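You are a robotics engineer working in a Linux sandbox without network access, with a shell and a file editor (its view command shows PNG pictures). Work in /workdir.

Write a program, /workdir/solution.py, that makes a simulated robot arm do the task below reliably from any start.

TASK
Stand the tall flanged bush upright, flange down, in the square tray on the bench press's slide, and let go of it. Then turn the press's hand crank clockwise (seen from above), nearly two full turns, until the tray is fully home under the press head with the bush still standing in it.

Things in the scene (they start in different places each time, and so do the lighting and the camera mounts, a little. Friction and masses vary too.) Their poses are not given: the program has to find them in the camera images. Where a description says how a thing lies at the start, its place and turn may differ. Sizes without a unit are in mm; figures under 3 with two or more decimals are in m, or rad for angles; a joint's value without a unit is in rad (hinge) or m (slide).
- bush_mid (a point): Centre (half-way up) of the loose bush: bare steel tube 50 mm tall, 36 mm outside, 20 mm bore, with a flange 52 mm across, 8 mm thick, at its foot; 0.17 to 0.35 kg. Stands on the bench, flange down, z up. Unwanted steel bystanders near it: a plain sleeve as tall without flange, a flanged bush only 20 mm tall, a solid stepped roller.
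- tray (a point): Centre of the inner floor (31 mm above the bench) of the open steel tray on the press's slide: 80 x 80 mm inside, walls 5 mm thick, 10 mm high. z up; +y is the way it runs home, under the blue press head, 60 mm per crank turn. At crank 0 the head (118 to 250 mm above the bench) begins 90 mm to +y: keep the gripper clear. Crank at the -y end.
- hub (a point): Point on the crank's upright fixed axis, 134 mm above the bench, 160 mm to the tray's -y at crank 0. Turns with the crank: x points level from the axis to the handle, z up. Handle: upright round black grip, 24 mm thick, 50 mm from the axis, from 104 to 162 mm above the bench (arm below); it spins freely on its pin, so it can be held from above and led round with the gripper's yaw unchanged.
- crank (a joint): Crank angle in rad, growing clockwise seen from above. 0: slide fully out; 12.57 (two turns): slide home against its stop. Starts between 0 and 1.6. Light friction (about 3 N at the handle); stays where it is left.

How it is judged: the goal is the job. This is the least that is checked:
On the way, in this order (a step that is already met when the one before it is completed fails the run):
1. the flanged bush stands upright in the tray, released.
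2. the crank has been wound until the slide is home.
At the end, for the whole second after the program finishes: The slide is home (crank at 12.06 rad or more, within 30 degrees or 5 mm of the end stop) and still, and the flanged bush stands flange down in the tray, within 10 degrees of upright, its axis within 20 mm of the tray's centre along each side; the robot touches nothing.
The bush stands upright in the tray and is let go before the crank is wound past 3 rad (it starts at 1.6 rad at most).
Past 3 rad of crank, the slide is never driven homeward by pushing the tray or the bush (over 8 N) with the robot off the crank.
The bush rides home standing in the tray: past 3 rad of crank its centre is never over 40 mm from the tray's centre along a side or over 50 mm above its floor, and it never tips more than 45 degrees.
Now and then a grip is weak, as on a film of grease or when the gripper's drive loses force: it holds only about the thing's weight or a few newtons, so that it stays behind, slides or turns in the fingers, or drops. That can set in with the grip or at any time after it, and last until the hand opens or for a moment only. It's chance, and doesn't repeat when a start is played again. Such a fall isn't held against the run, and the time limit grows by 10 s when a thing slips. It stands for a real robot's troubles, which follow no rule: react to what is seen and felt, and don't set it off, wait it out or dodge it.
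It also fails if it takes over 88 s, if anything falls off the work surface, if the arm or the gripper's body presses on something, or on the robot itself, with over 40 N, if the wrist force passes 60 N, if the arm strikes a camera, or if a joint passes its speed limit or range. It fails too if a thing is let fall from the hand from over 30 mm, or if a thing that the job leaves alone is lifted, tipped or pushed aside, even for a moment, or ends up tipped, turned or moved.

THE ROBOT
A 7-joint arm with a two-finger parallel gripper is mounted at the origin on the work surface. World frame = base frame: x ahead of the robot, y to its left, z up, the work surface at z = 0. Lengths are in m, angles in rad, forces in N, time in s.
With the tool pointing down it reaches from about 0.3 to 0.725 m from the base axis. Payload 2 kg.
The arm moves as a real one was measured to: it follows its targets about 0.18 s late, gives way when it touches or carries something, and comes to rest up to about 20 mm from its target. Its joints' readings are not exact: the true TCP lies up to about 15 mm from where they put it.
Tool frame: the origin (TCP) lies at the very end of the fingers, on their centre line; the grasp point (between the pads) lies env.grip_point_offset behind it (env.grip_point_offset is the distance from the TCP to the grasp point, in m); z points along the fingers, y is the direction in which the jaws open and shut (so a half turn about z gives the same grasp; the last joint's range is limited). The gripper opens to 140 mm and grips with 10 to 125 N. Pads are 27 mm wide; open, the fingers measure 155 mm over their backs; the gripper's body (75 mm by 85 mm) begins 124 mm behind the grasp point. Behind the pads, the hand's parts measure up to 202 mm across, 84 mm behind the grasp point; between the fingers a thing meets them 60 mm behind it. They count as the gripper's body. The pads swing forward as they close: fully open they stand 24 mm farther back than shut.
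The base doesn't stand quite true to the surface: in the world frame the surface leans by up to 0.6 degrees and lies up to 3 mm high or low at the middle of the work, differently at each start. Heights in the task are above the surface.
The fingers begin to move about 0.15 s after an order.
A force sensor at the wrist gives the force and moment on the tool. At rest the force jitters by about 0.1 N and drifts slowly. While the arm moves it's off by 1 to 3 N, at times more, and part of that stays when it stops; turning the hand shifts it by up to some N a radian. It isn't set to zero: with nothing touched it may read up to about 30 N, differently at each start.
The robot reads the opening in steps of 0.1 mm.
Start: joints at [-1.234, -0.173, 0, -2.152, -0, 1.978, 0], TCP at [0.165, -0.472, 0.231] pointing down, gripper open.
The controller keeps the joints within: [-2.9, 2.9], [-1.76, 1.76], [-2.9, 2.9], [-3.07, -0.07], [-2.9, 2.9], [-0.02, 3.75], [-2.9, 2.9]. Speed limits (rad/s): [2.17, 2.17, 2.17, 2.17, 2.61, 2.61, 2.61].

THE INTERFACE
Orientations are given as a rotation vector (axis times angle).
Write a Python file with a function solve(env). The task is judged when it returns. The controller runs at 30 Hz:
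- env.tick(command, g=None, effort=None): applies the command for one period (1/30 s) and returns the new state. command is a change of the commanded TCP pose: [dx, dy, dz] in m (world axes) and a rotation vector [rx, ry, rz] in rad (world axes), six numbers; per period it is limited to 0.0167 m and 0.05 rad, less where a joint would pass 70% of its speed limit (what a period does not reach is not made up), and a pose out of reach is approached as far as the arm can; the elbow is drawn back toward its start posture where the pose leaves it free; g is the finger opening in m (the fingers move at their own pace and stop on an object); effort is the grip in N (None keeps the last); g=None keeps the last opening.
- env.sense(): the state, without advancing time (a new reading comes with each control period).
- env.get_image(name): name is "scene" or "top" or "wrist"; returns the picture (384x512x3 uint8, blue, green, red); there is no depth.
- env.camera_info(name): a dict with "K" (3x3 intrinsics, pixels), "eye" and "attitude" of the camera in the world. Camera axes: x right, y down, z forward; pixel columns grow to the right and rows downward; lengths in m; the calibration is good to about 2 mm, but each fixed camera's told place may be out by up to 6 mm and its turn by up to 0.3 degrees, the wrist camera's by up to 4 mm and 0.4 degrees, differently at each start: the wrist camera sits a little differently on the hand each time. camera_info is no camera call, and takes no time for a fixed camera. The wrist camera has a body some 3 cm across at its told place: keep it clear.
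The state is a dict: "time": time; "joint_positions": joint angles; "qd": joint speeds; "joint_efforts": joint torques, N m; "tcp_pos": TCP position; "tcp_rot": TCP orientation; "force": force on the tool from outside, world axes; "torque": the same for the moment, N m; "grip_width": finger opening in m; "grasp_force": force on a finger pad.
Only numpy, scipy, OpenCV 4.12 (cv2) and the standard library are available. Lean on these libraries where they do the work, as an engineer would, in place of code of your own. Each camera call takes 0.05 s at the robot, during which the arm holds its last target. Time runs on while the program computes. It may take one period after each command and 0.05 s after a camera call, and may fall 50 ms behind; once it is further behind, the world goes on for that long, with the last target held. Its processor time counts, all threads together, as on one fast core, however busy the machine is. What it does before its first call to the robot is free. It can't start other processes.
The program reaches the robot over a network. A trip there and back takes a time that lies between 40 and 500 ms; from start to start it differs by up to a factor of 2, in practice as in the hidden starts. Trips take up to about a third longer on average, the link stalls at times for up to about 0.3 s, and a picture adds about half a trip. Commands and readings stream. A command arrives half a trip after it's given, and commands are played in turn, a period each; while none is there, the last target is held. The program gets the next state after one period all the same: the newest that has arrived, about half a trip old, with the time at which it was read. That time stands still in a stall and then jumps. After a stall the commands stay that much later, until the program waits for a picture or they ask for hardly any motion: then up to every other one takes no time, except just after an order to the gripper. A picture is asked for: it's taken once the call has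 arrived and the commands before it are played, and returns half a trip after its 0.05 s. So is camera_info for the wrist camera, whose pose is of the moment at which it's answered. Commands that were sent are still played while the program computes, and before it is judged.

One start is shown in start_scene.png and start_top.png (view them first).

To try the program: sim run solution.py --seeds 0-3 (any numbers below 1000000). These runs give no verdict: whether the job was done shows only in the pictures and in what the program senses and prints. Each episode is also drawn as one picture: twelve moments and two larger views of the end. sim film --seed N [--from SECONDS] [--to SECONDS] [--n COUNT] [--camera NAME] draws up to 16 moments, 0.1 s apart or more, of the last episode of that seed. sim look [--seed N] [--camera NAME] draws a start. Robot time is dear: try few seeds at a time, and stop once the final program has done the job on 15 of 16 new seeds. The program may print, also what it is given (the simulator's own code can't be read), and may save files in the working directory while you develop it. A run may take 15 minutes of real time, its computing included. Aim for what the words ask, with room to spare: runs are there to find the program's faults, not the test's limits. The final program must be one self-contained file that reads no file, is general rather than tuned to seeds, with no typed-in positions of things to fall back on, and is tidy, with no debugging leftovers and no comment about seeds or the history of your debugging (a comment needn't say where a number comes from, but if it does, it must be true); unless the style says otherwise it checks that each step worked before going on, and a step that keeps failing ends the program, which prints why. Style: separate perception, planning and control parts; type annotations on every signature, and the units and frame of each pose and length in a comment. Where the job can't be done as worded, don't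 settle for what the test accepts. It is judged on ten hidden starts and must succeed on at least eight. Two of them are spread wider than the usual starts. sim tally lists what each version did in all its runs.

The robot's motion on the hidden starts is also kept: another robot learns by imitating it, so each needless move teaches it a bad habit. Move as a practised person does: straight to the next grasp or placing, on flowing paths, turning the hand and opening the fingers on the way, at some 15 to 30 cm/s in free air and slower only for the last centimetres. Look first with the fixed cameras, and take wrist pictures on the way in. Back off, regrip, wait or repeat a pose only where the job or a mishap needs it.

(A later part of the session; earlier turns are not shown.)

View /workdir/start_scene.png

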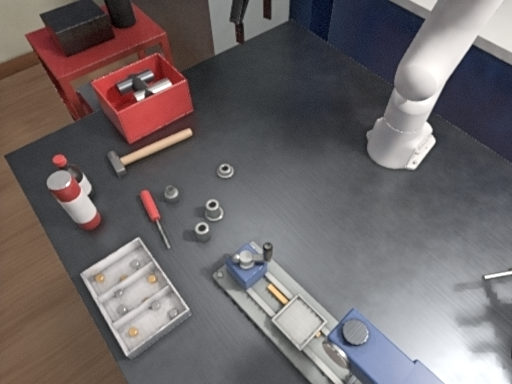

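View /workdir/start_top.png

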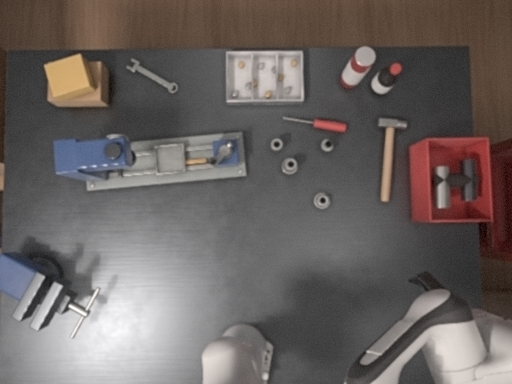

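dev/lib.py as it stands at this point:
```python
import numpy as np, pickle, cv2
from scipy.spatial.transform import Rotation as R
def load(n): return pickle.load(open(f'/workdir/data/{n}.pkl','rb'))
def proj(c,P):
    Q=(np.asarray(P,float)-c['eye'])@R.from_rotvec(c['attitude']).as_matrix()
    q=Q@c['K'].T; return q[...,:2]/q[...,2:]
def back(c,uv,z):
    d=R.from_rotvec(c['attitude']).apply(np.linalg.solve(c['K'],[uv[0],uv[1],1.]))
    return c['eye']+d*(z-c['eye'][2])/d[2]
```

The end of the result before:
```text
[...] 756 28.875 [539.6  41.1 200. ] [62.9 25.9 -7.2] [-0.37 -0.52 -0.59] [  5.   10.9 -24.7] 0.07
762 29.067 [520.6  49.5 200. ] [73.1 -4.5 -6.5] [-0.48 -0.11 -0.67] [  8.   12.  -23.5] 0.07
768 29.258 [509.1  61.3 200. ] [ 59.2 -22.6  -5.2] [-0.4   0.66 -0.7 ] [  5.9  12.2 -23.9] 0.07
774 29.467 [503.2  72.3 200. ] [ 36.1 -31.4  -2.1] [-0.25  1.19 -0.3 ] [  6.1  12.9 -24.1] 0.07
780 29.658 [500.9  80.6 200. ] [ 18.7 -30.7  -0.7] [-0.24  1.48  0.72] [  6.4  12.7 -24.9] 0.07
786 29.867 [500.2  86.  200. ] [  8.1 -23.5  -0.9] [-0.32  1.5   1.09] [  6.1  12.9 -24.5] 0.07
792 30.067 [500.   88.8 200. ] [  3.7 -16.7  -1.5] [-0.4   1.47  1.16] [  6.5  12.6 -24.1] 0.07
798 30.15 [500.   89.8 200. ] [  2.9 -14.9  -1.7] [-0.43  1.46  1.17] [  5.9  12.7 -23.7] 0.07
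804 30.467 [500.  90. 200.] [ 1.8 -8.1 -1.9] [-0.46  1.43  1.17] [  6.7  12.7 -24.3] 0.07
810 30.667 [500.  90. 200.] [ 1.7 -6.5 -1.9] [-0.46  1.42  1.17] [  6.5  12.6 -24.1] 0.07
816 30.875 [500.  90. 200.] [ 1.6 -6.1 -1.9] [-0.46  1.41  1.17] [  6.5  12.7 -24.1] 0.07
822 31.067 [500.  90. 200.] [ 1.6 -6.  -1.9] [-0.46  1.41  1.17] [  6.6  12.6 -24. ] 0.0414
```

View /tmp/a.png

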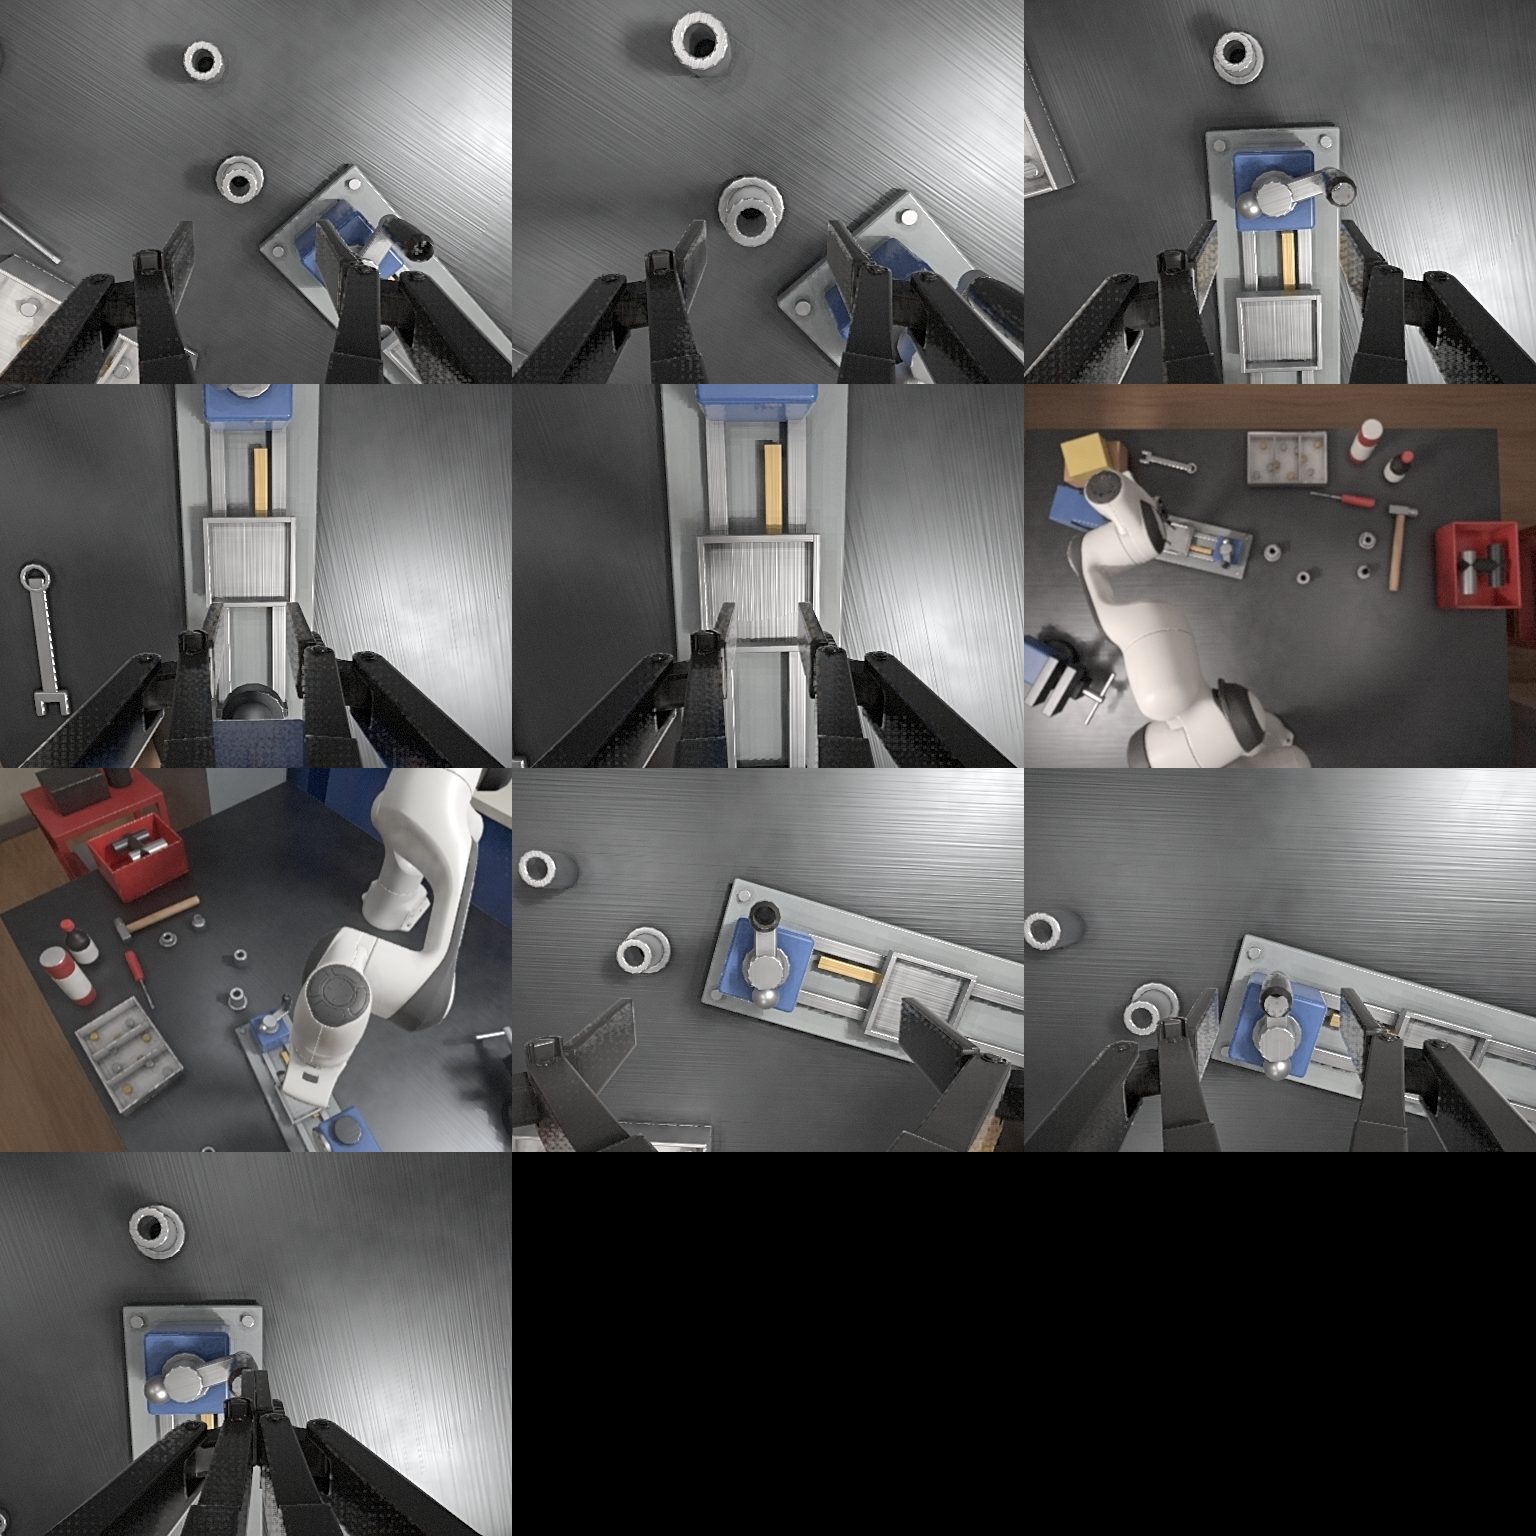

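```bash
cd /workdir; python3 - <<'E'
import sys; sys.path.insert(0,'dev')
from lib import *
log,pics=load('id1')
def z(im,x0,y0,w,h,f):
    a=cv2.resize(im[y0:y0+h,x0:x0+w],None,fx=f,fy=f,interpolation=cv2.INTER_CUBIC)
    for x in range((x0+19)//20*20,x0+w,20): cv2.putText(a,str(x),(int((x-x0+.5)*f),12),0,.4,(0,255,255)); cv2.line(a,(int((x-x0+.5)*f),0),(int((x-x0+.5)*f),20),(0,255,255))
    for y in range((y0+19)//20*20,y0+h,20): cv2.putText(a,str(y),(0,int((y-y0+.5)*f)),0,.4,(0,255,255)); cv2.line(a,(0,int((y-y0+.5)*f)),(20,int((y-y0+.5)*f)),(0,255,255))
    return a
cv2.imwrite('/tmp/a.png',np.hstack([z(pics[5][1],160,110,200,274,4),z(pics[3][1],240,110,220,274,4)]))
cv2.imwrite('/tmp/b.png',np.vstack([z(pics[10][1],170,100,342,190,4),z(pics[11][1],170,150,342,190,4)]))
d=load('g3'); cv2.imwrite('/tmp/c.png',z(d['scene'][0],240,170,272,214,6))
E
```

View /tmp/a.png

View /tmp/b.png

View /tmp/c.png

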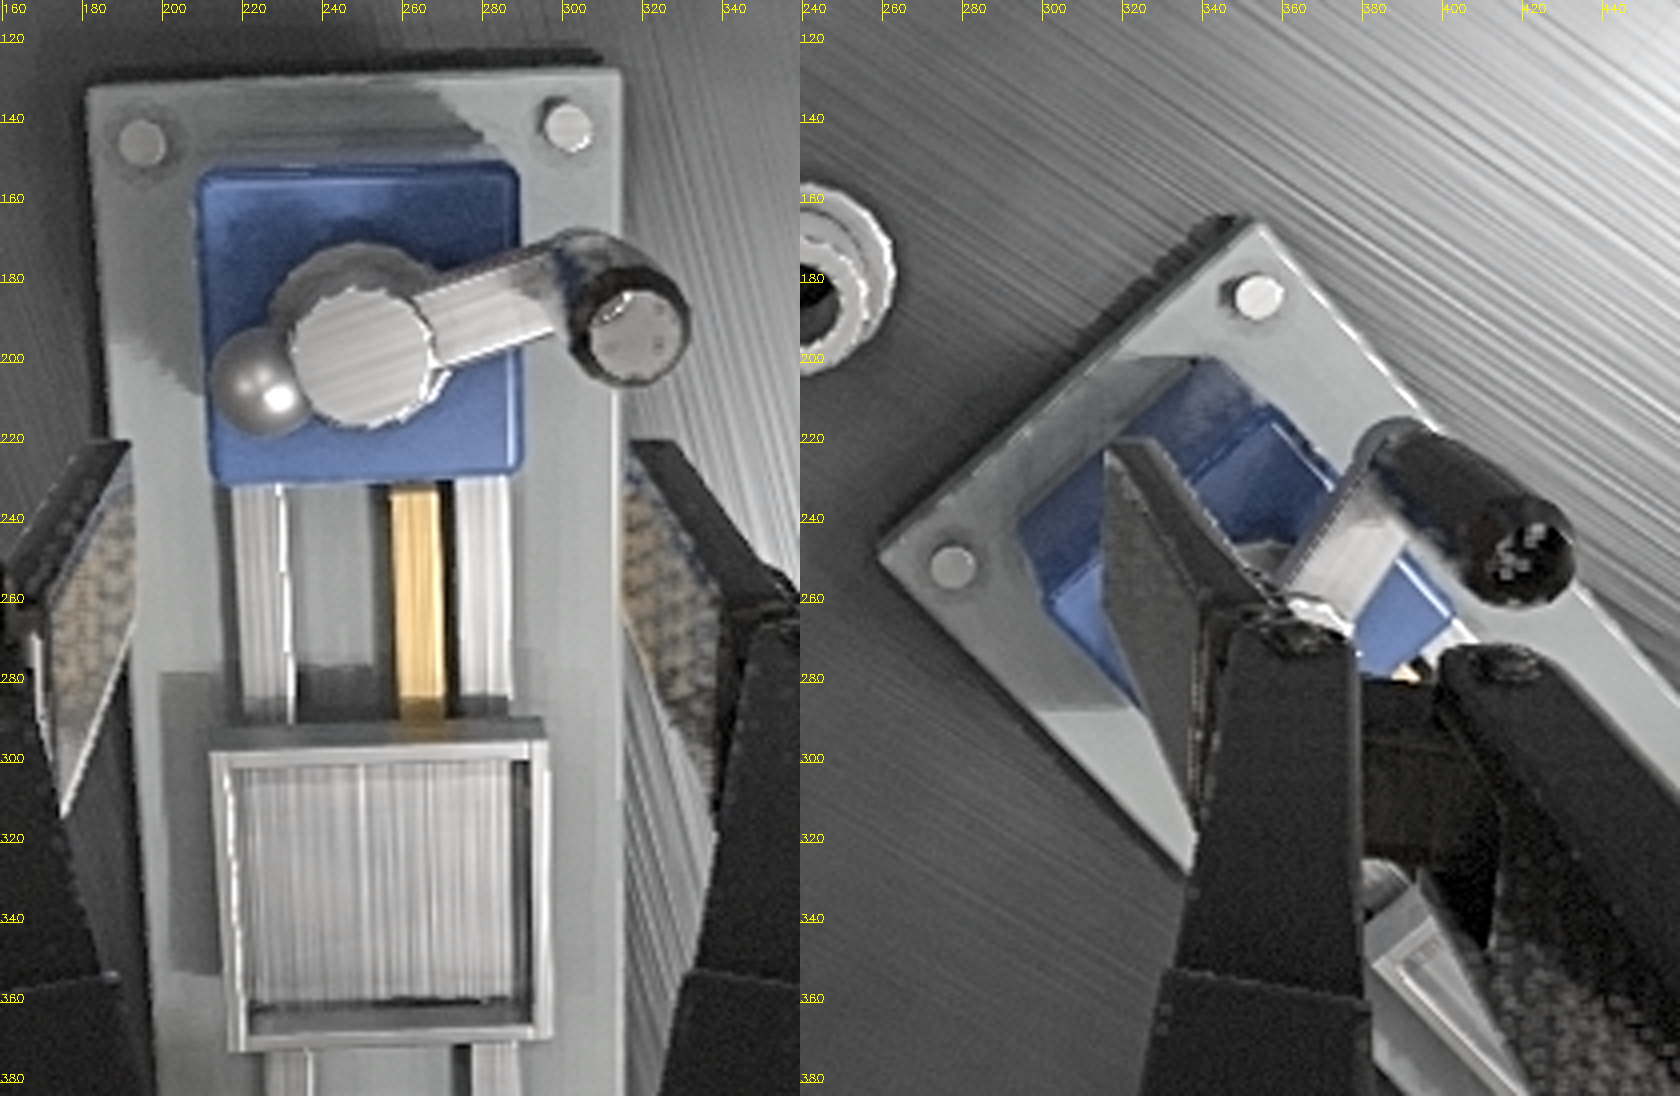

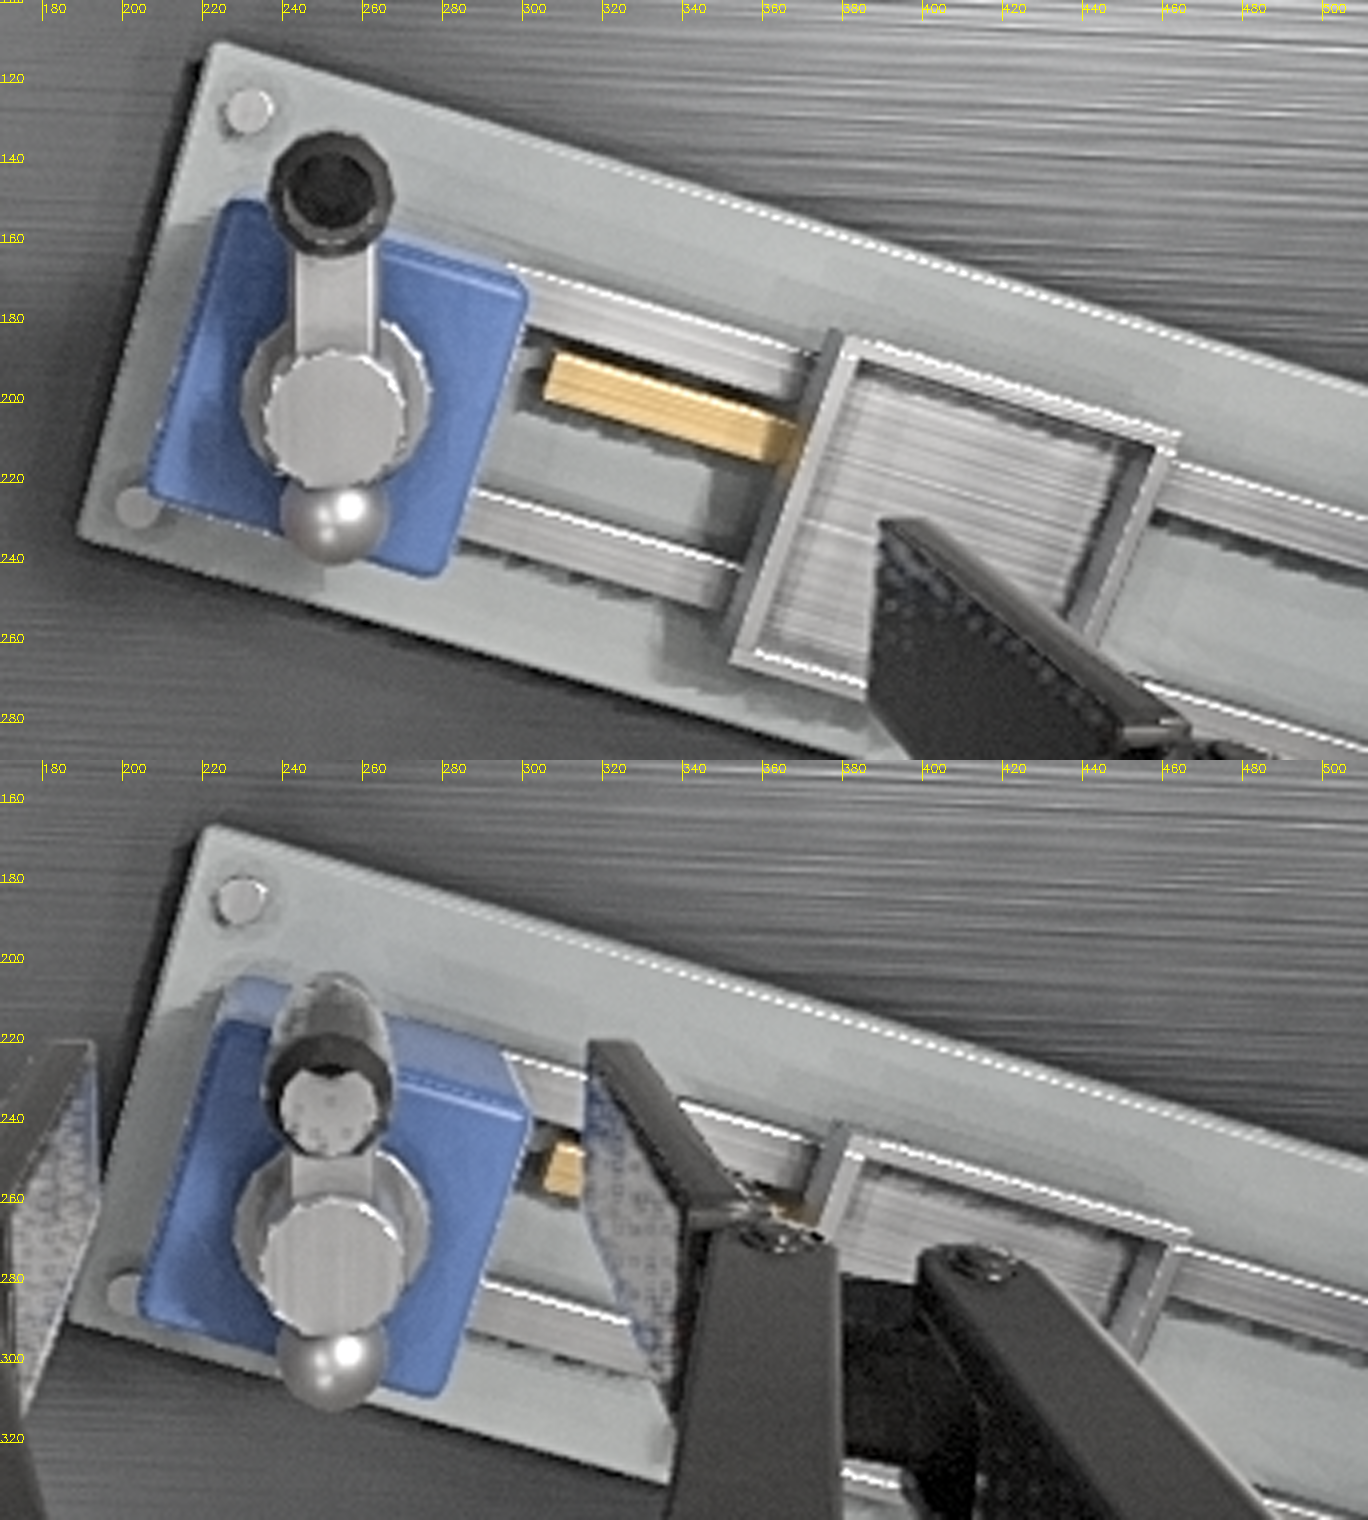

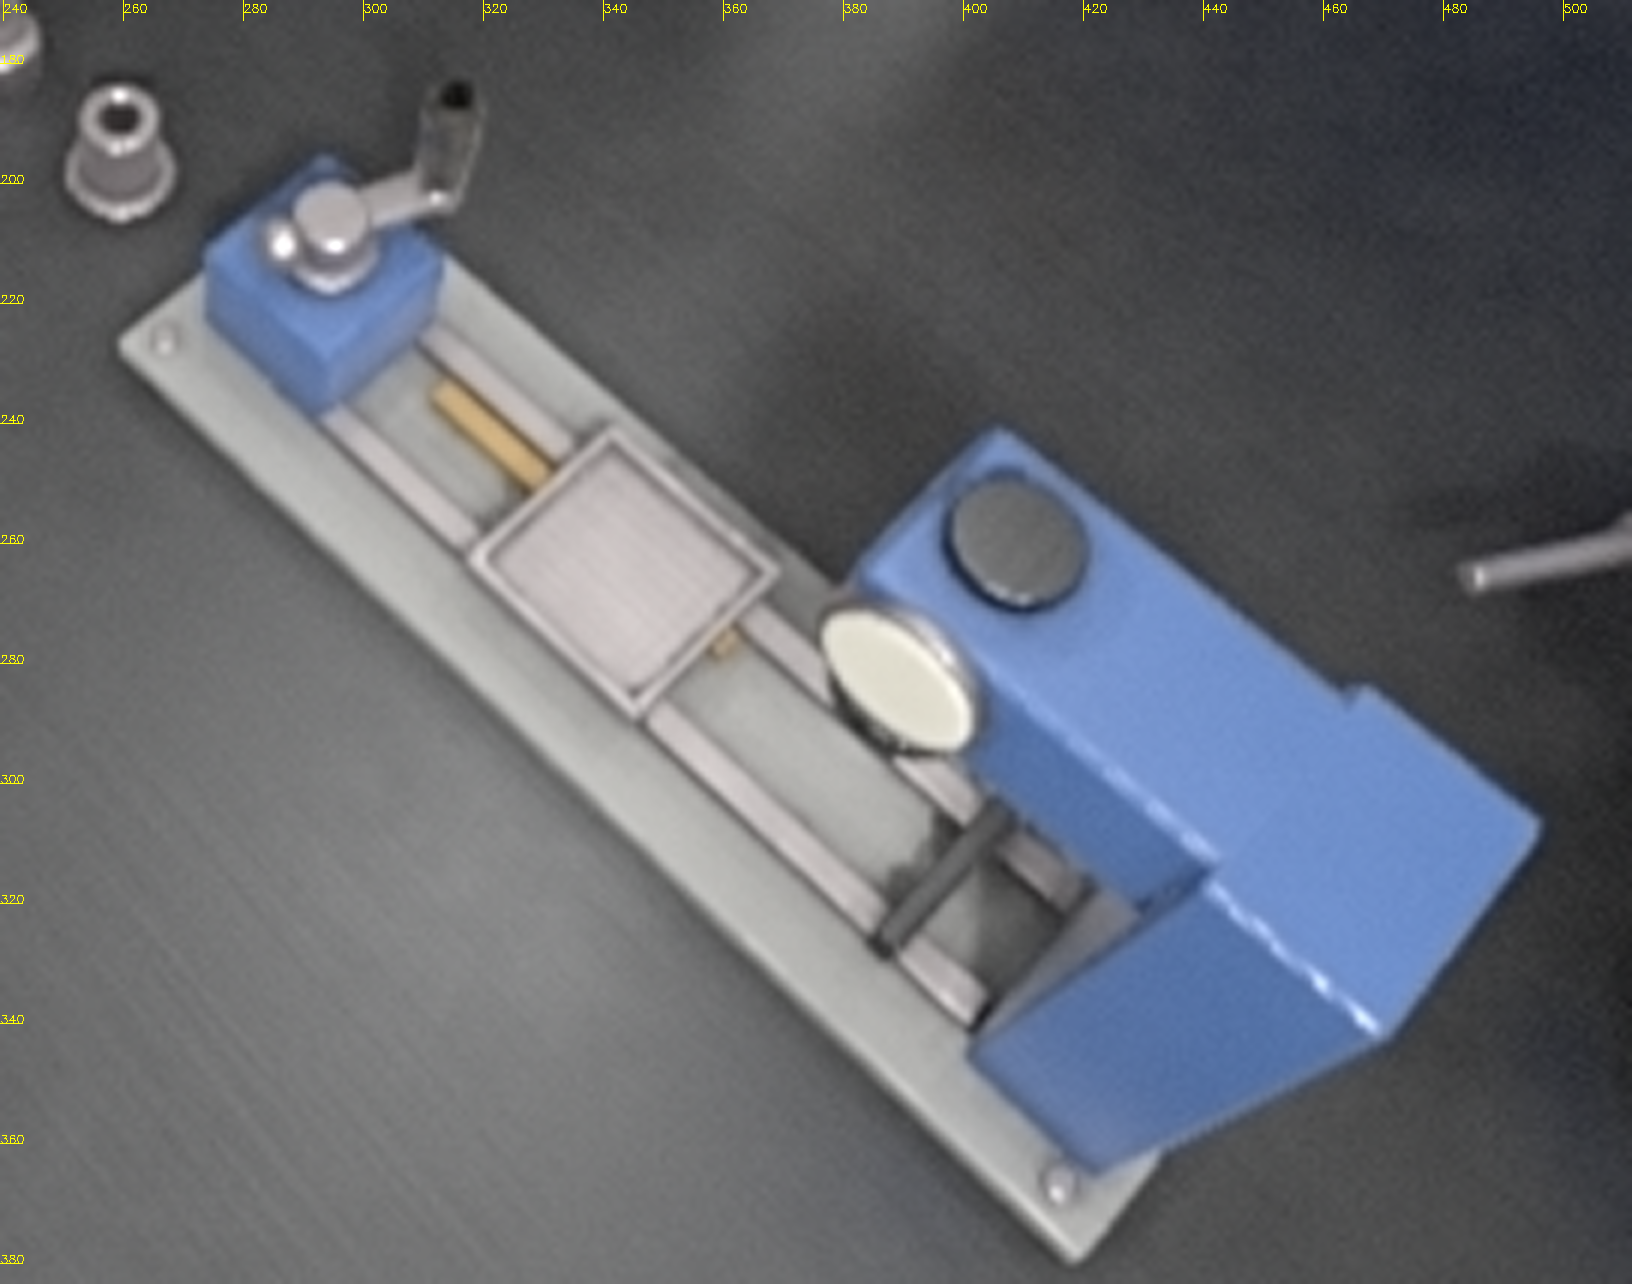

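```bash
cd /workdir; python3 - <<'E'
import sys; sys.path.insert(0,'dev')
from lib import *
from scipy.optimize import least_squares
log,pics=load('id1')
off={5:(160,110,0,0),10:(170,100,0,0),11:(170,150,0,760),3:(240,110,800,0)}
pts={'plateA':{5:(620,69),10:(215,40),11:(207,822),3:(1257,220)},'plateB':{5:(88,89),10:(78,535),11:(70,1322),3:(878,553)},
'boltA':{5:(568,126),10:(248,110),11:(241,900),3:(1259,296)},'boltB':{5:(143,143),10:(138,508),3:(952,566)},
'boss':{5:(362,357),10:(334,419),11:(331,1266)},'handle':{5:(632,333),10:(332,188),11:(327,1110),3:(1520,553)},
'ball':{5:(265,383),10:(334,512),11:(332,1358)},
'trayA':{5:(548,739),10:(846,336),11:(848,1133)},'trayB':{5:(210,753),10:(730,660),3:(1372,965)},'trayC':{5:(553,1037),10:(1180,434),11:(1190,1228)},
'gA':{5:(519,162),10:(226,197),11:(220,1018),3:(1275,418)},'gB':{5:(196,170),10:(145,497),11:(135,1315),3:(1042,600)},'gC':{5:(523,472),10:(530,283),11:(532,1105)},'gD':{5:(210,486),10:(440,580),11:(437,1402)}}
X={}
for k,o in pts.items():
    f=lambda P:np.concatenate([proj(pics[i][2],P)-[off[i][0]+(u[0]-off[i][2])/4-.5,off[i][1]+(u[1]-off[i][3])/4-.5] for i,u in o.items()])
    r=least_squares(f,[.55,.1,.05]); X[k]=r.x; print(k,(r.x*1e3).round(1),np.abs(r.fun).max().round(2))
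ex=X['plateB']-X['plateA']; ex[2]=0; ex/=np.linalg.norm(ex); ey=np.cross([0,0,1],ex)
o=X['boss']*[1,1,0]
for k in X: print(k,(np.array([(X[k]-o)@ex,(X[k]-o)@ey,X[k][2]])*1e3).round(1))
d=load('g3');c=d['scene'][1]
def b(u,z): return back(c,(240+u[0]/6-.5,170+u[1]/6-.5),z)
o=b((330,215),.106); e=b((1075,1264),.012)-b((118,345),.012); e[2]=0; e/=np.linalg.norm(e); ex=np.cross(e,[0,0,1])
for k,u,z in [('pB',(118,345),.012),('pfar',(1075,1264),.012),('h1',(997,425),.25),('h2',(858,575),.25),('h3',(1542,825),.25),('h4',(1382,1040),.25),('h5',(1365,685),.25),('h6',(1205,885),.25),('colfoot',(968,1055),.012),('colfoot2',(1095,1175),.012),('t',(612,425),.041),('t',(470,562),.041),('t',(637,718),.041),('t',(780,570),.041),('knob',(1018,537),.26),('handle',(457,95),.163),('stop',(885,950),.03)]:
    p=b(u,z)-o; print(k,round(p@ex*1e3,1),round(p@e*1e3,1))
E
```

```text
plateA [482.4  54.9  16.5] 1.33
plateB [618.4  21.9  21.1] 2.98
boltA [499.8  64.8  26.7] 2.32
boltB [607.5  39.   25.9] 1.92
boss [560.1  91.  121.2] 1.0
handle [510.   88.2 166.6] 4.25
ball [581.5  92.  117.7] 1.06
trayA [546.2 215.   59. ] 1.18
trayB [634.8 198.5  48.3] 1.61
trayC [566.5 300.9  58.4] 1.12
gA [517.8  64.3  86.2] 1.55
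gB [588.4  46.9  82.7] 2.85
gC [533.9 133.9  88.4] 1.0
gD [604.4 117.4  90.5] 0.44
plateA [-67.  -53.4  16.5]
plateB [ 72.9 -53.4  21.1]
boltA [-52.4 -39.7  26.7]
boltB [ 58.3 -39.4  25.9]
boss [  0.    0.  121.2]
handle [-48.  -14.5 166.6]
ball [ 20.6   6.  117.7]
trayA [-42.8 117.3  59. ]
trayB [ 47.3 122.1  48.3]
trayC [-43.2 205.5  58.4]
gA [-34.8 -35.9  86.2]
gB [ 37.8 -36.2  82.7]
gC [-35.5  35.5  88.4]
gD [36.8 36.1 90.5]
pB 70.2 -53.0
pfar 70.2 442.5
h1 -26.7 251.8
h2 45.1 253.2
h3 -34.8 428.5
h4 49.5 428.6
h5 -35.0 373.5
h6 48.6 374.2
colfoot 40.5 376.0
colfoot2 40.8 430.6
t -44.5 126.1
t 43.5 127.5
t 43.7 214.6
t -44.6 213.6
knob 5.9 278.7
handle -47.6 17.3
stop 39.7 332.2
```

```bash
cd /workdir; python3 - <<'E'
import sys; sys.path.insert(0,'dev')
from lib import *
def rect(im,c,z,x0,x1,y0,y1,res):
    X,Y=np.meshgrid(np.arange(x1,x0,-res),np.arange(y1,y0,-res),indexing='ij')
    uv=proj(c,np.dstack([X,Y,X*0+z])).astype(np.float32)
    return cv2.remap(im,uv[...,0],uv[...,1],cv2.INTER_CUBIC)
t=[]
for i in [2,4,6,8,10,12,14,7]:
    d=load(f'g{i}')
    t.append(np.hstack([rect(*d[n],.05,.36,.74,-.36,.06,.001) for n in ['top','scene']]))
cv2.imwrite('/tmp/a.png',np.vstack([np.hstack(t[i:i+2]) for i in range(0,8,2)]))
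ims=[load(f'g{i}')['wrist'][0][180:] for i in range(16)]
cv2.imwrite('/tmp/b.png',np.vstack([np.hstack(ims[i:i+3]) for i in range(0,15,3)]))
E
```

View /tmp/a.png

View /tmp/b.png

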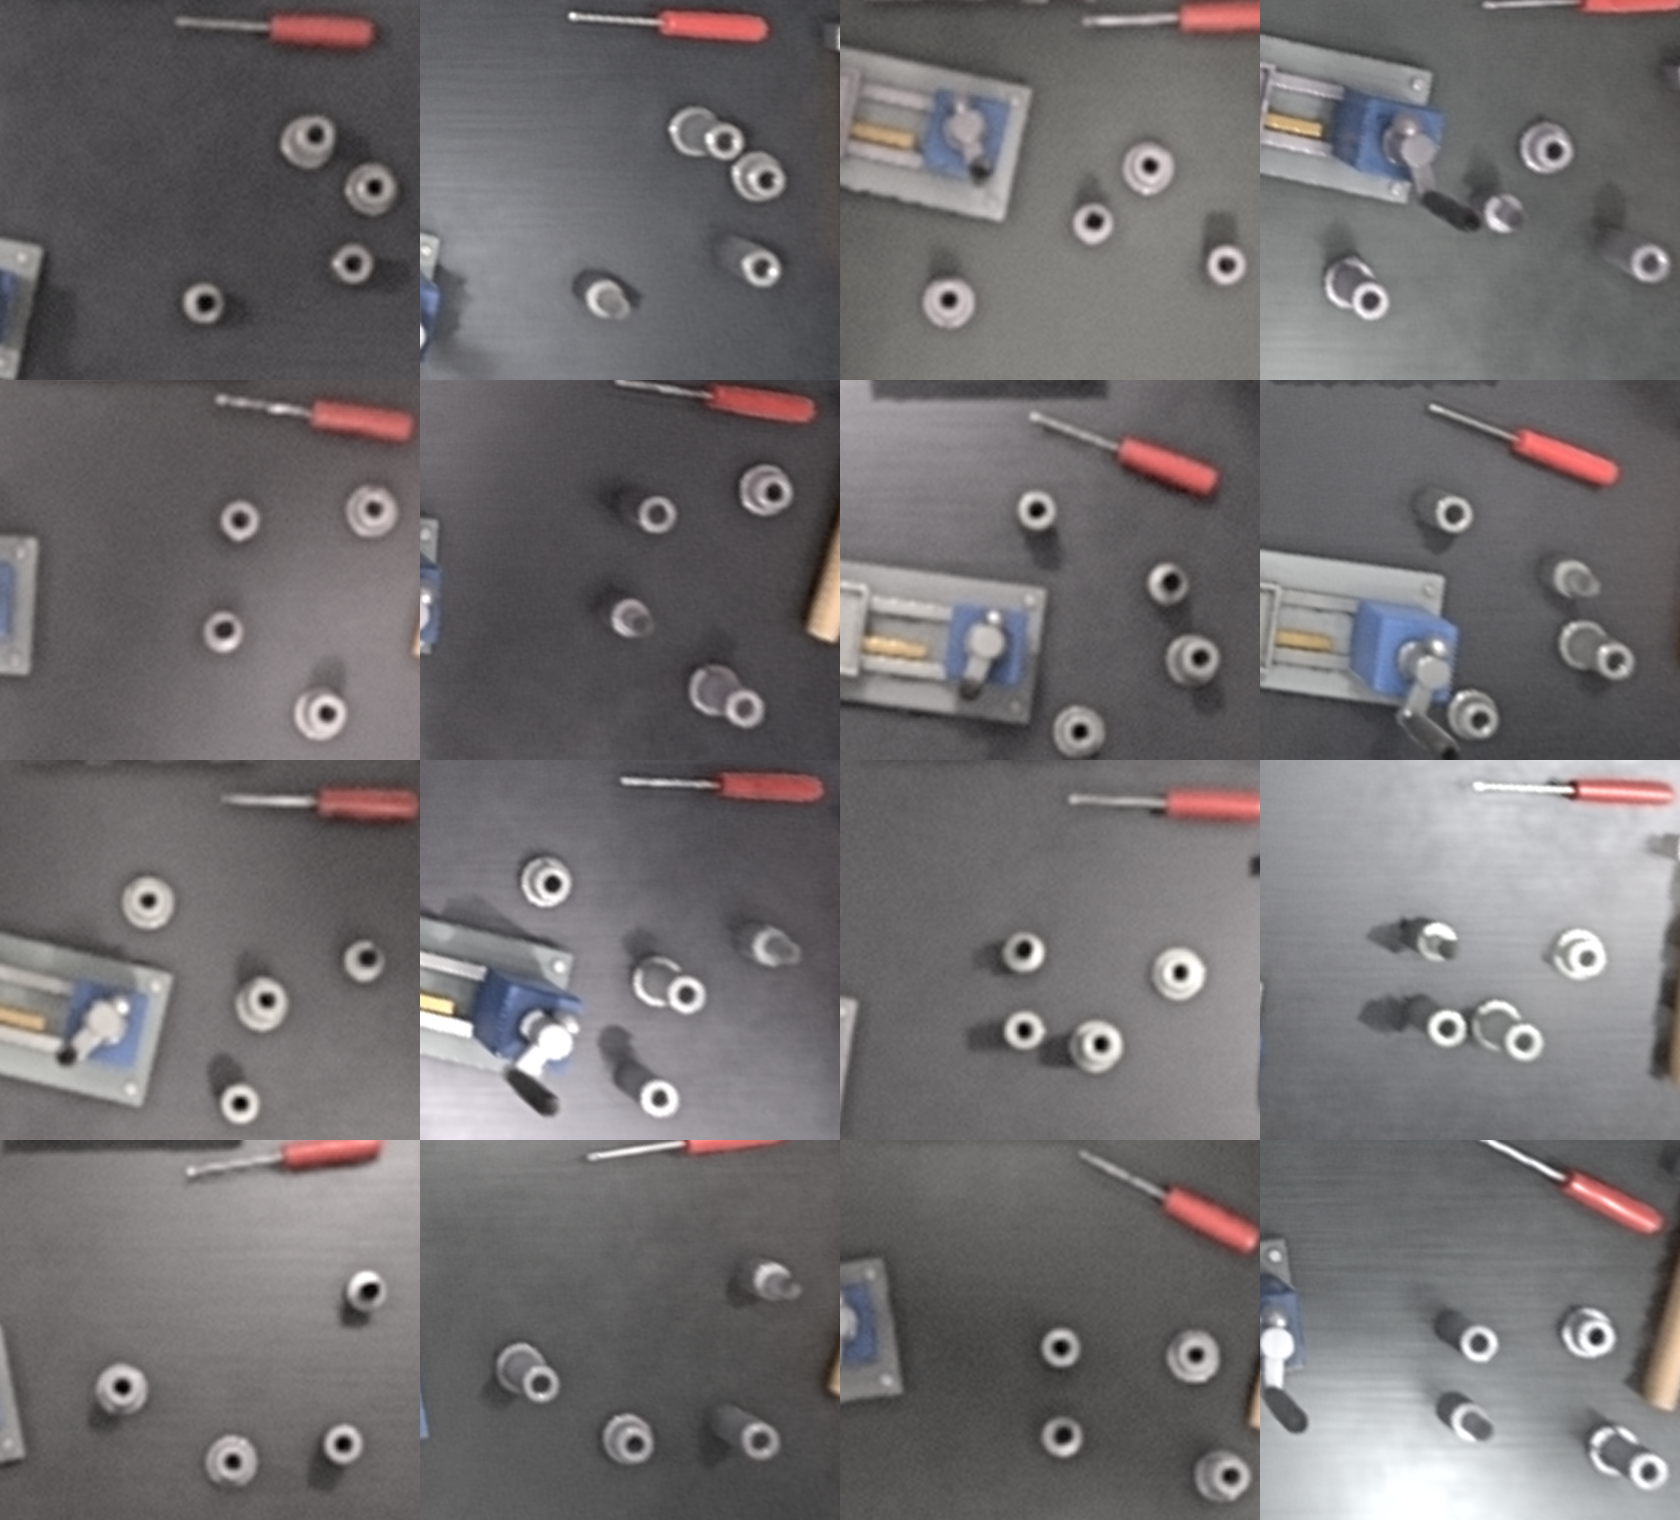

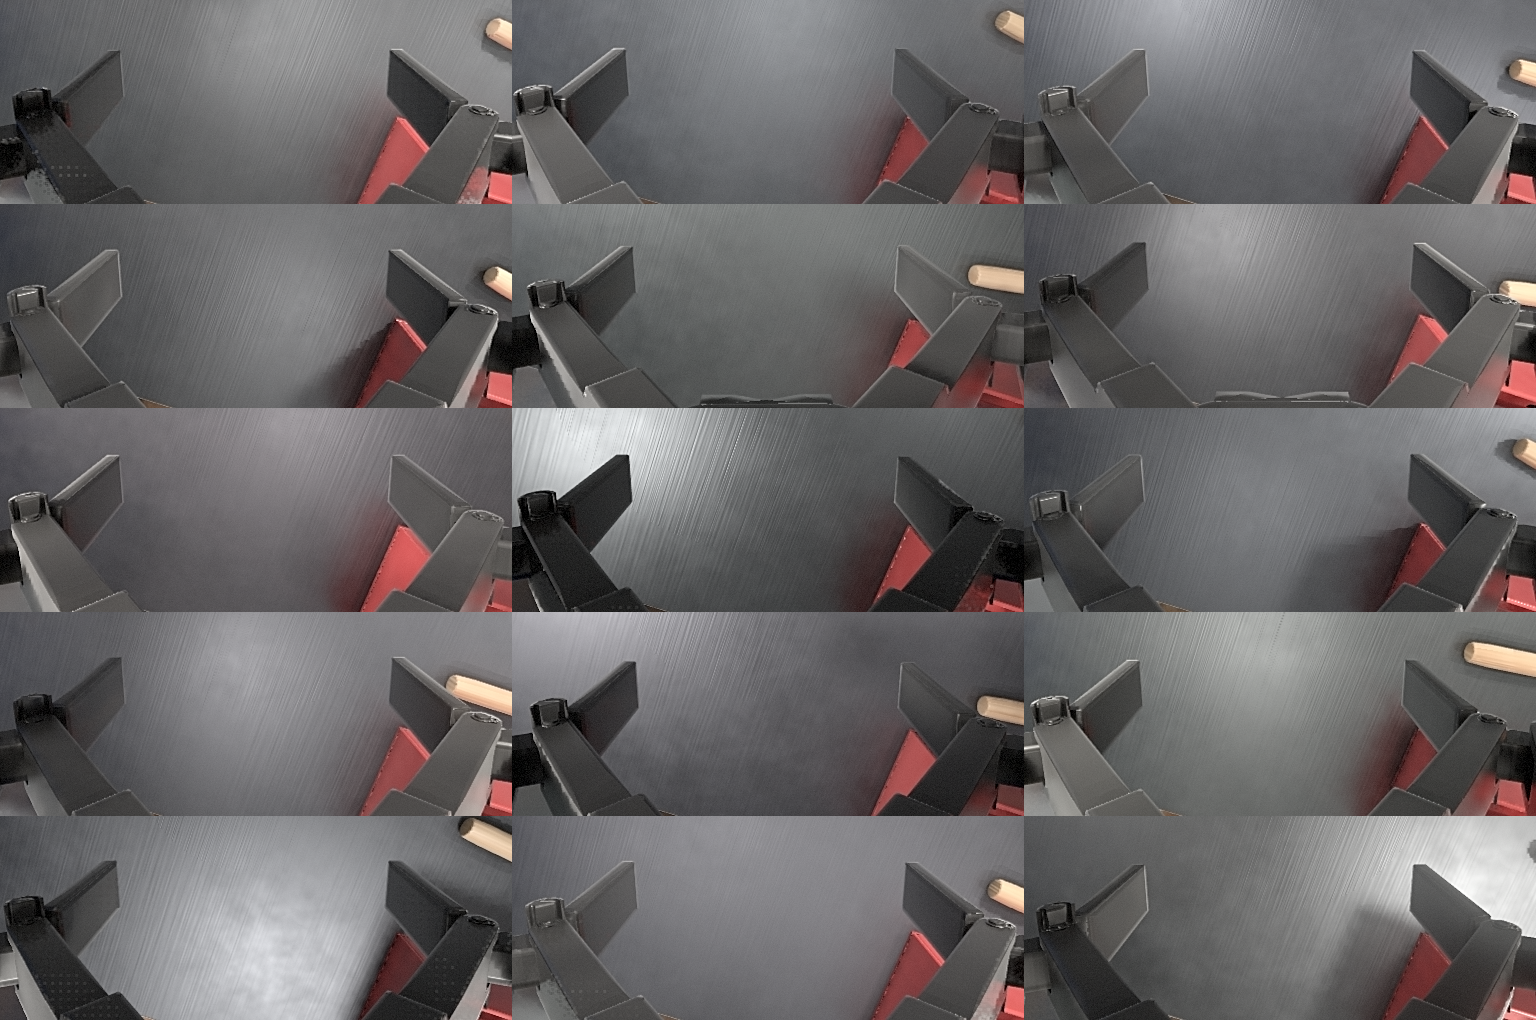

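```bash
cd /workdir; cat > dev/bundle.py <<'E'
import sys; sys.path.insert(0,'dev')
from lib import *
from scipy.optimize import least_squares
log,pics=load('id1')
off={5:(160,110,0,0,4),10:(170,100,0,0,4),11:(170,150,0,760,4),3:(240,110,800,0,4),'s':(240,170,0,0,6)}
cams={i:pics[i][2] for i in (5,10,11,3)}; cams['s']=load('g3')['scene'][1]
pts={'plateA':{5:(620,69),10:(215,40),11:(207,822),3:(1257,220)},'plateB':{5:(88,89),10:(78,535),11:(70,1322),3:(878,553),'s':(116,345)},
'plateF':{'s':(1075,1262)},
'boltA':{5:(568,126),10:(248,110),11:(241,900),3:(1259,296)},'boltB':{5:(143,143),10:(138,508),3:(952,566),'s':(165,340)},
'boss':{5:(362,357),10:(334,419),11:(331,1266),'s':(330,213)},'handle':{5:(632,333),10:(332,188),11:(327,1110),3:(1520,553),'s':(457,95)},
'trayA':{5:(548,739),10:(846,336),11:(848,1133),'s':(612,422)},'trayB':{5:(210,753),10:(730,660),3:(1372,965),'s':(468,562)},'trayC':{5:(553,1037),10:(1180,434),11:(1190,1228),'s':(782,570)},'trayD':{5:(231,1052),'s':(637,718)},
'gA':{5:(519,160),10:(226,195),11:(220,1016),3:(1275,416),'s':(325,150)},'gB':{5:(196,168),10:(143,497),11:(133,1315),3:(1042,600),'s':(202,256)},'gC':{5:(523,472),10:(532,283),11:(534,1105),'s':(447,255)},'gD':{5:(210,486),10:(440,582),11:(437,1404),'s':(325,345)},
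'gfoot':{'s':(318,418)},'colfoot':{'s':(968,1055)},'h1':{'s':(997,422)},'h2':{'s':(856,575)},'h3':{'s':(1545,825)},'h4':{'s':(1382,1042)},'colfoot2':{'s':(1095,1177)}}
names=dict(pw=70,p0=-53,p1=445,pz=12,bx=55,by=-40,bz=18,boss=107,hz=163,g=36,gz=74,a0=3.4,a1=2.8,t0=165,t1=172,hw=36,h0=250,h1=430,c0=375,cw=42)
def model(d,k,v):
    a=d['a1'] if v=='s' else d['a0']; t=d['t1'] if v=='s' else d['t0']; g=d['g']
    return np.array({'plateA':(-d['pw'],d['p0'],d['pz']),'plateB':(d['pw'],d['p0'],d['pz']),'plateF':(d['pw'],d['p1'],d['pz']),'boltA':(-d['bx'],d['by'],d['bz']),'boltB':(d['bx'],d['by'],d['bz']),'boss':(0,0,d['boss']),'handle':(50*np.cos(a),50*np.sin(a),d['hz']),
     'trayA':(-45,t-45,41),'trayB':(45,t-45,41),'trayC':(-45,t+45,41),'trayD':(45,t+45,41),'gA':(-g,-g,d['gz']),'gB':(g,-g,d['gz']),'gC':(-g,g,d['gz']),'gD':(g,g,d['gz']),'gfoot':(g,g,d['pz']),
     'colfoot':(d['cw'],d['c0'],d['pz']),'colfoot2':(d['cw'],d['h1'],d['pz']),'h1':(-d['hw'],d['h0'],250),'h2':(d['hw'],d['h0'],250),'h3':(-d['cw'],d['h1'],250),'h4':(d['cw'],d['h1'],250)}[k])/1e3
V=list(cams); n=len(names)
def f(x):
    d=dict(zip(names,x)); r=[]
    for j,v in enumerate(V):
        p=x[n+6*j:n+6*j+6]; r+=[p[3]/.012,p[4]/.012,p[2]/(.015 if v!='s' else .004)]
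        for k,o in pts.items():
            if v in o:
                u=o[v];O=off[v]
                r+=list((proj(cams[v],R.from_rotvec(p[3:]).apply(model(d,k,v))+p[:3])-[O[0]+(u[0]-O[2])/O[4]-.5,O[1]+(u[1]-O[3])/O[4]-.5])/.4)
    return np.array(r)
x0=np.r_[list(names.values()),[.56,.09,0,0,0,-.25]*4,.46,.04,0,0,0,0]
r=least_squares(f,x0,x_scale='jac',loss='soft_l1'); print({k:round(float(v),2) for k,v in zip(names,r.x)}); print(r.x[n:].reshape(-1,6).round(4)); print(np.std(r.fun)*.4,np.abs(r.fun).max()*.4)
E
python3 dev/bundle.py
```

```text
{'pw': 70.67, 'p0': -54.46, 'p1': 448.18, 'pz': 10.23, 'bx': 55.78, 'by': -40.33, 'bz': 18.94, 'boss': 108.8, 'hz': 164.28, 'g': 36.71, 'gz': 76.08, 'a0': 3.43, 'a1': 2.8, 't0': 166.25, 't1': 172.71, 'hw': 36.21, 'h0': 256.11, 'h1': 436.01, 'c0': 381.01, 'cw': 42.22}
[[ 5.625e-01  9.280e-02  6.200e-03  1.000e-02 -2.110e-02 -2.353e-01]
 [ 5.654e-01  9.020e-02  6.500e-03  4.000e-04 -3.180e-02 -2.368e-01]
 [ 5.651e-01  9.170e-02  6.300e-03  2.800e-03 -2.120e-02 -2.361e-01]
 [ 5.629e-01  9.230e-02  1.300e-03  1.840e-02 -2.710e-02 -2.406e-01]
 [ 4.296e-01  2.280e-02 -1.060e-02  4.200e-03  3.430e-02  4.000e-02]]
0.6387594592121711 3.7500884699467747
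```

```bash
cd /workdir; cat > dev/edge.py <<'E'
import sys; sys.path.insert(0,'/workdir/dev')
from lib import *
from scipy.optimize import least_squares
def line(a,b,n):
    a=np.array(a,float);b=np.array(b,float); t=(np.arange(n)+.5)/n
    return np.hstack([a+np.outer(t,b-a),np.tile((b-a)/np.linalg.norm(b-a),(n,1))])
def circ(c,r,n):
    a=np.arange(n)*2*np.pi/n
    return np.c_[c[0]+r*np.cos(a),c[1]+r*np.sin(a),0*a+c[2],-np.sin(a),np.cos(a),0*a]
def rect(x,y0,y1,z,n):
    c=[(-x,y0,z),(x,y0,z),(x,y1,z),(-x,y1,z)]
    return np.vstack([line(c[i],c[(i+1)%4],n) for i in range(4)])
def match(im,uv,nrm,reach):
    s=np.arange(-reach-1,reach+1.01,.5)
    m=(uv[:,None]+s[None,:,None]*nrm[:,None]).astype(np.float32)
    p=cv2.remap(im,m[...,0],m[...,1],cv2.INTER_LINEAR,borderMode=cv2.BORDER_REPLICATE)
    g=np.linalg.norm(p[:,2:]-p[:,:-2],axis=2); s=s[1:-1]
    w=g*np.exp(-.5*(s/reach)**2); k=np.clip(w.argmax(1),1,len(s)-2); i=np.arange(len(uv))
    a,b,c=g[i,k-1],g[i,k],g[i,k+1]; ok=(b>=a)&(b>=c)&(b>8)&(uv>3).all(1)&(uv<[508,380]).all(1)
    return s[k]+.5*np.clip(.5*(a-c)/(a-2*b+c-1e-6),-.5,.5),ok
E
python3 - <<'E'
import sys; sys.path.insert(0,'dev')
from edge import *
# straightness of the long bench edges => lens distortion
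for g,n,a,b in [(0,'top',(8,45),(470,45)),(3,'top',(25,37),(480,45)),(3,'scene',(3,160),(125,380)),(14,'scene',(5,152),(128,380))]:
    im=cv2.GaussianBlur(load(f'g{g}')[n][0].astype(np.float32),(0,0),.8)
    L=line((*a,0),(*b,0),60); uv=L[:,:2]; nr=L[:,[4,3]]*[1,-1]
    d,ok=match(im,uv,nr,6); print(n,np.where(ok,d,np.nan).round(1))
E
```

```text
top [ 0.6  0.6  0.6  0.4  0.3  0.4  nan  nan -3.5  0.5  0.4  0.4  0.4  0.4
  0.4  0.4  0.5  0.5  0.4  0.6  0.6  0.6  0.5  0.6  0.6  0.7  0.7  1.3
 -2.3 -2.3 -2.4 -2.3 -2.4 -2.5 -2.4  nan -2.4 -1.7  0.6  nan -0.3  nan
 -0.5  nan  nan -3.5  nan  0.6  0.7  1.4  1.5  1.4  0.6  0.6  0.6  1.5
  1.5  1.5  1.4  0.6]
top [ 0.7  0.9  1.1  1.1  1.2  1.5  1.4  1.4  1.3  1.2  nan  nan  1.4  1.4
  1.4  1.3  1.1  1.   0.9  0.8  0.  -0.2  0.3  2.5  2.6  2.2  nan  1.4
 -1.5 -1.5 -1.5 -1.5 -1.4 -1.8 -1.9 -1.6 -1.6 -1.5  1.5  1.5  1.2  1.1
  nan  1.3  1.5  nan  2.7 -0.9  1.7  1.2  1.2  1.5  1.4  1.5  nan  1.2
  1.1  1.2  1.3  1.4]
scene [-0.6 -0.5 -0.4  0.   0.3 -0.   0.3  2.6  nan  2.6  2.6  3.6  4.5  nan
  nan  1.   1.   1.1  1.2  1.2  1.4  1.6  1.8  1.9  1.9  1.9  2.   2.1
  2.2  2.1  2.7  2.6  2.7  2.7  2.7  2.7  3.   3.4  nan  3.4  3.5  3.6
  3.7  3.7  nan  nan  nan  4.4  4.5  4.5  4.6  4.7  4.7  5.2  5.2  nan
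  5.4  5.4  5.6  nan]
scene [ 0.2  0.4  0.3  0.3  0.3  0.1  0.5  0.2  0.2 -0.   nan  nan  2.4 -0.5
  1.1  2.6  2.   nan  nan  0.6  0.4  0.5  0.5  0.4  0.5  2.5  2.5  2.6
  2.5  2.6  2.5  2.6  2.5  2.5  nan  2.7  2.9  2.9  2.9  2.9  2.9  3.
  2.9  3.   3.   3.1  3.4  nan  3.4  3.4  3.5  3.5  3.5  3.7  3.5  3.8
  4.   4.   4.1  4.1]
```

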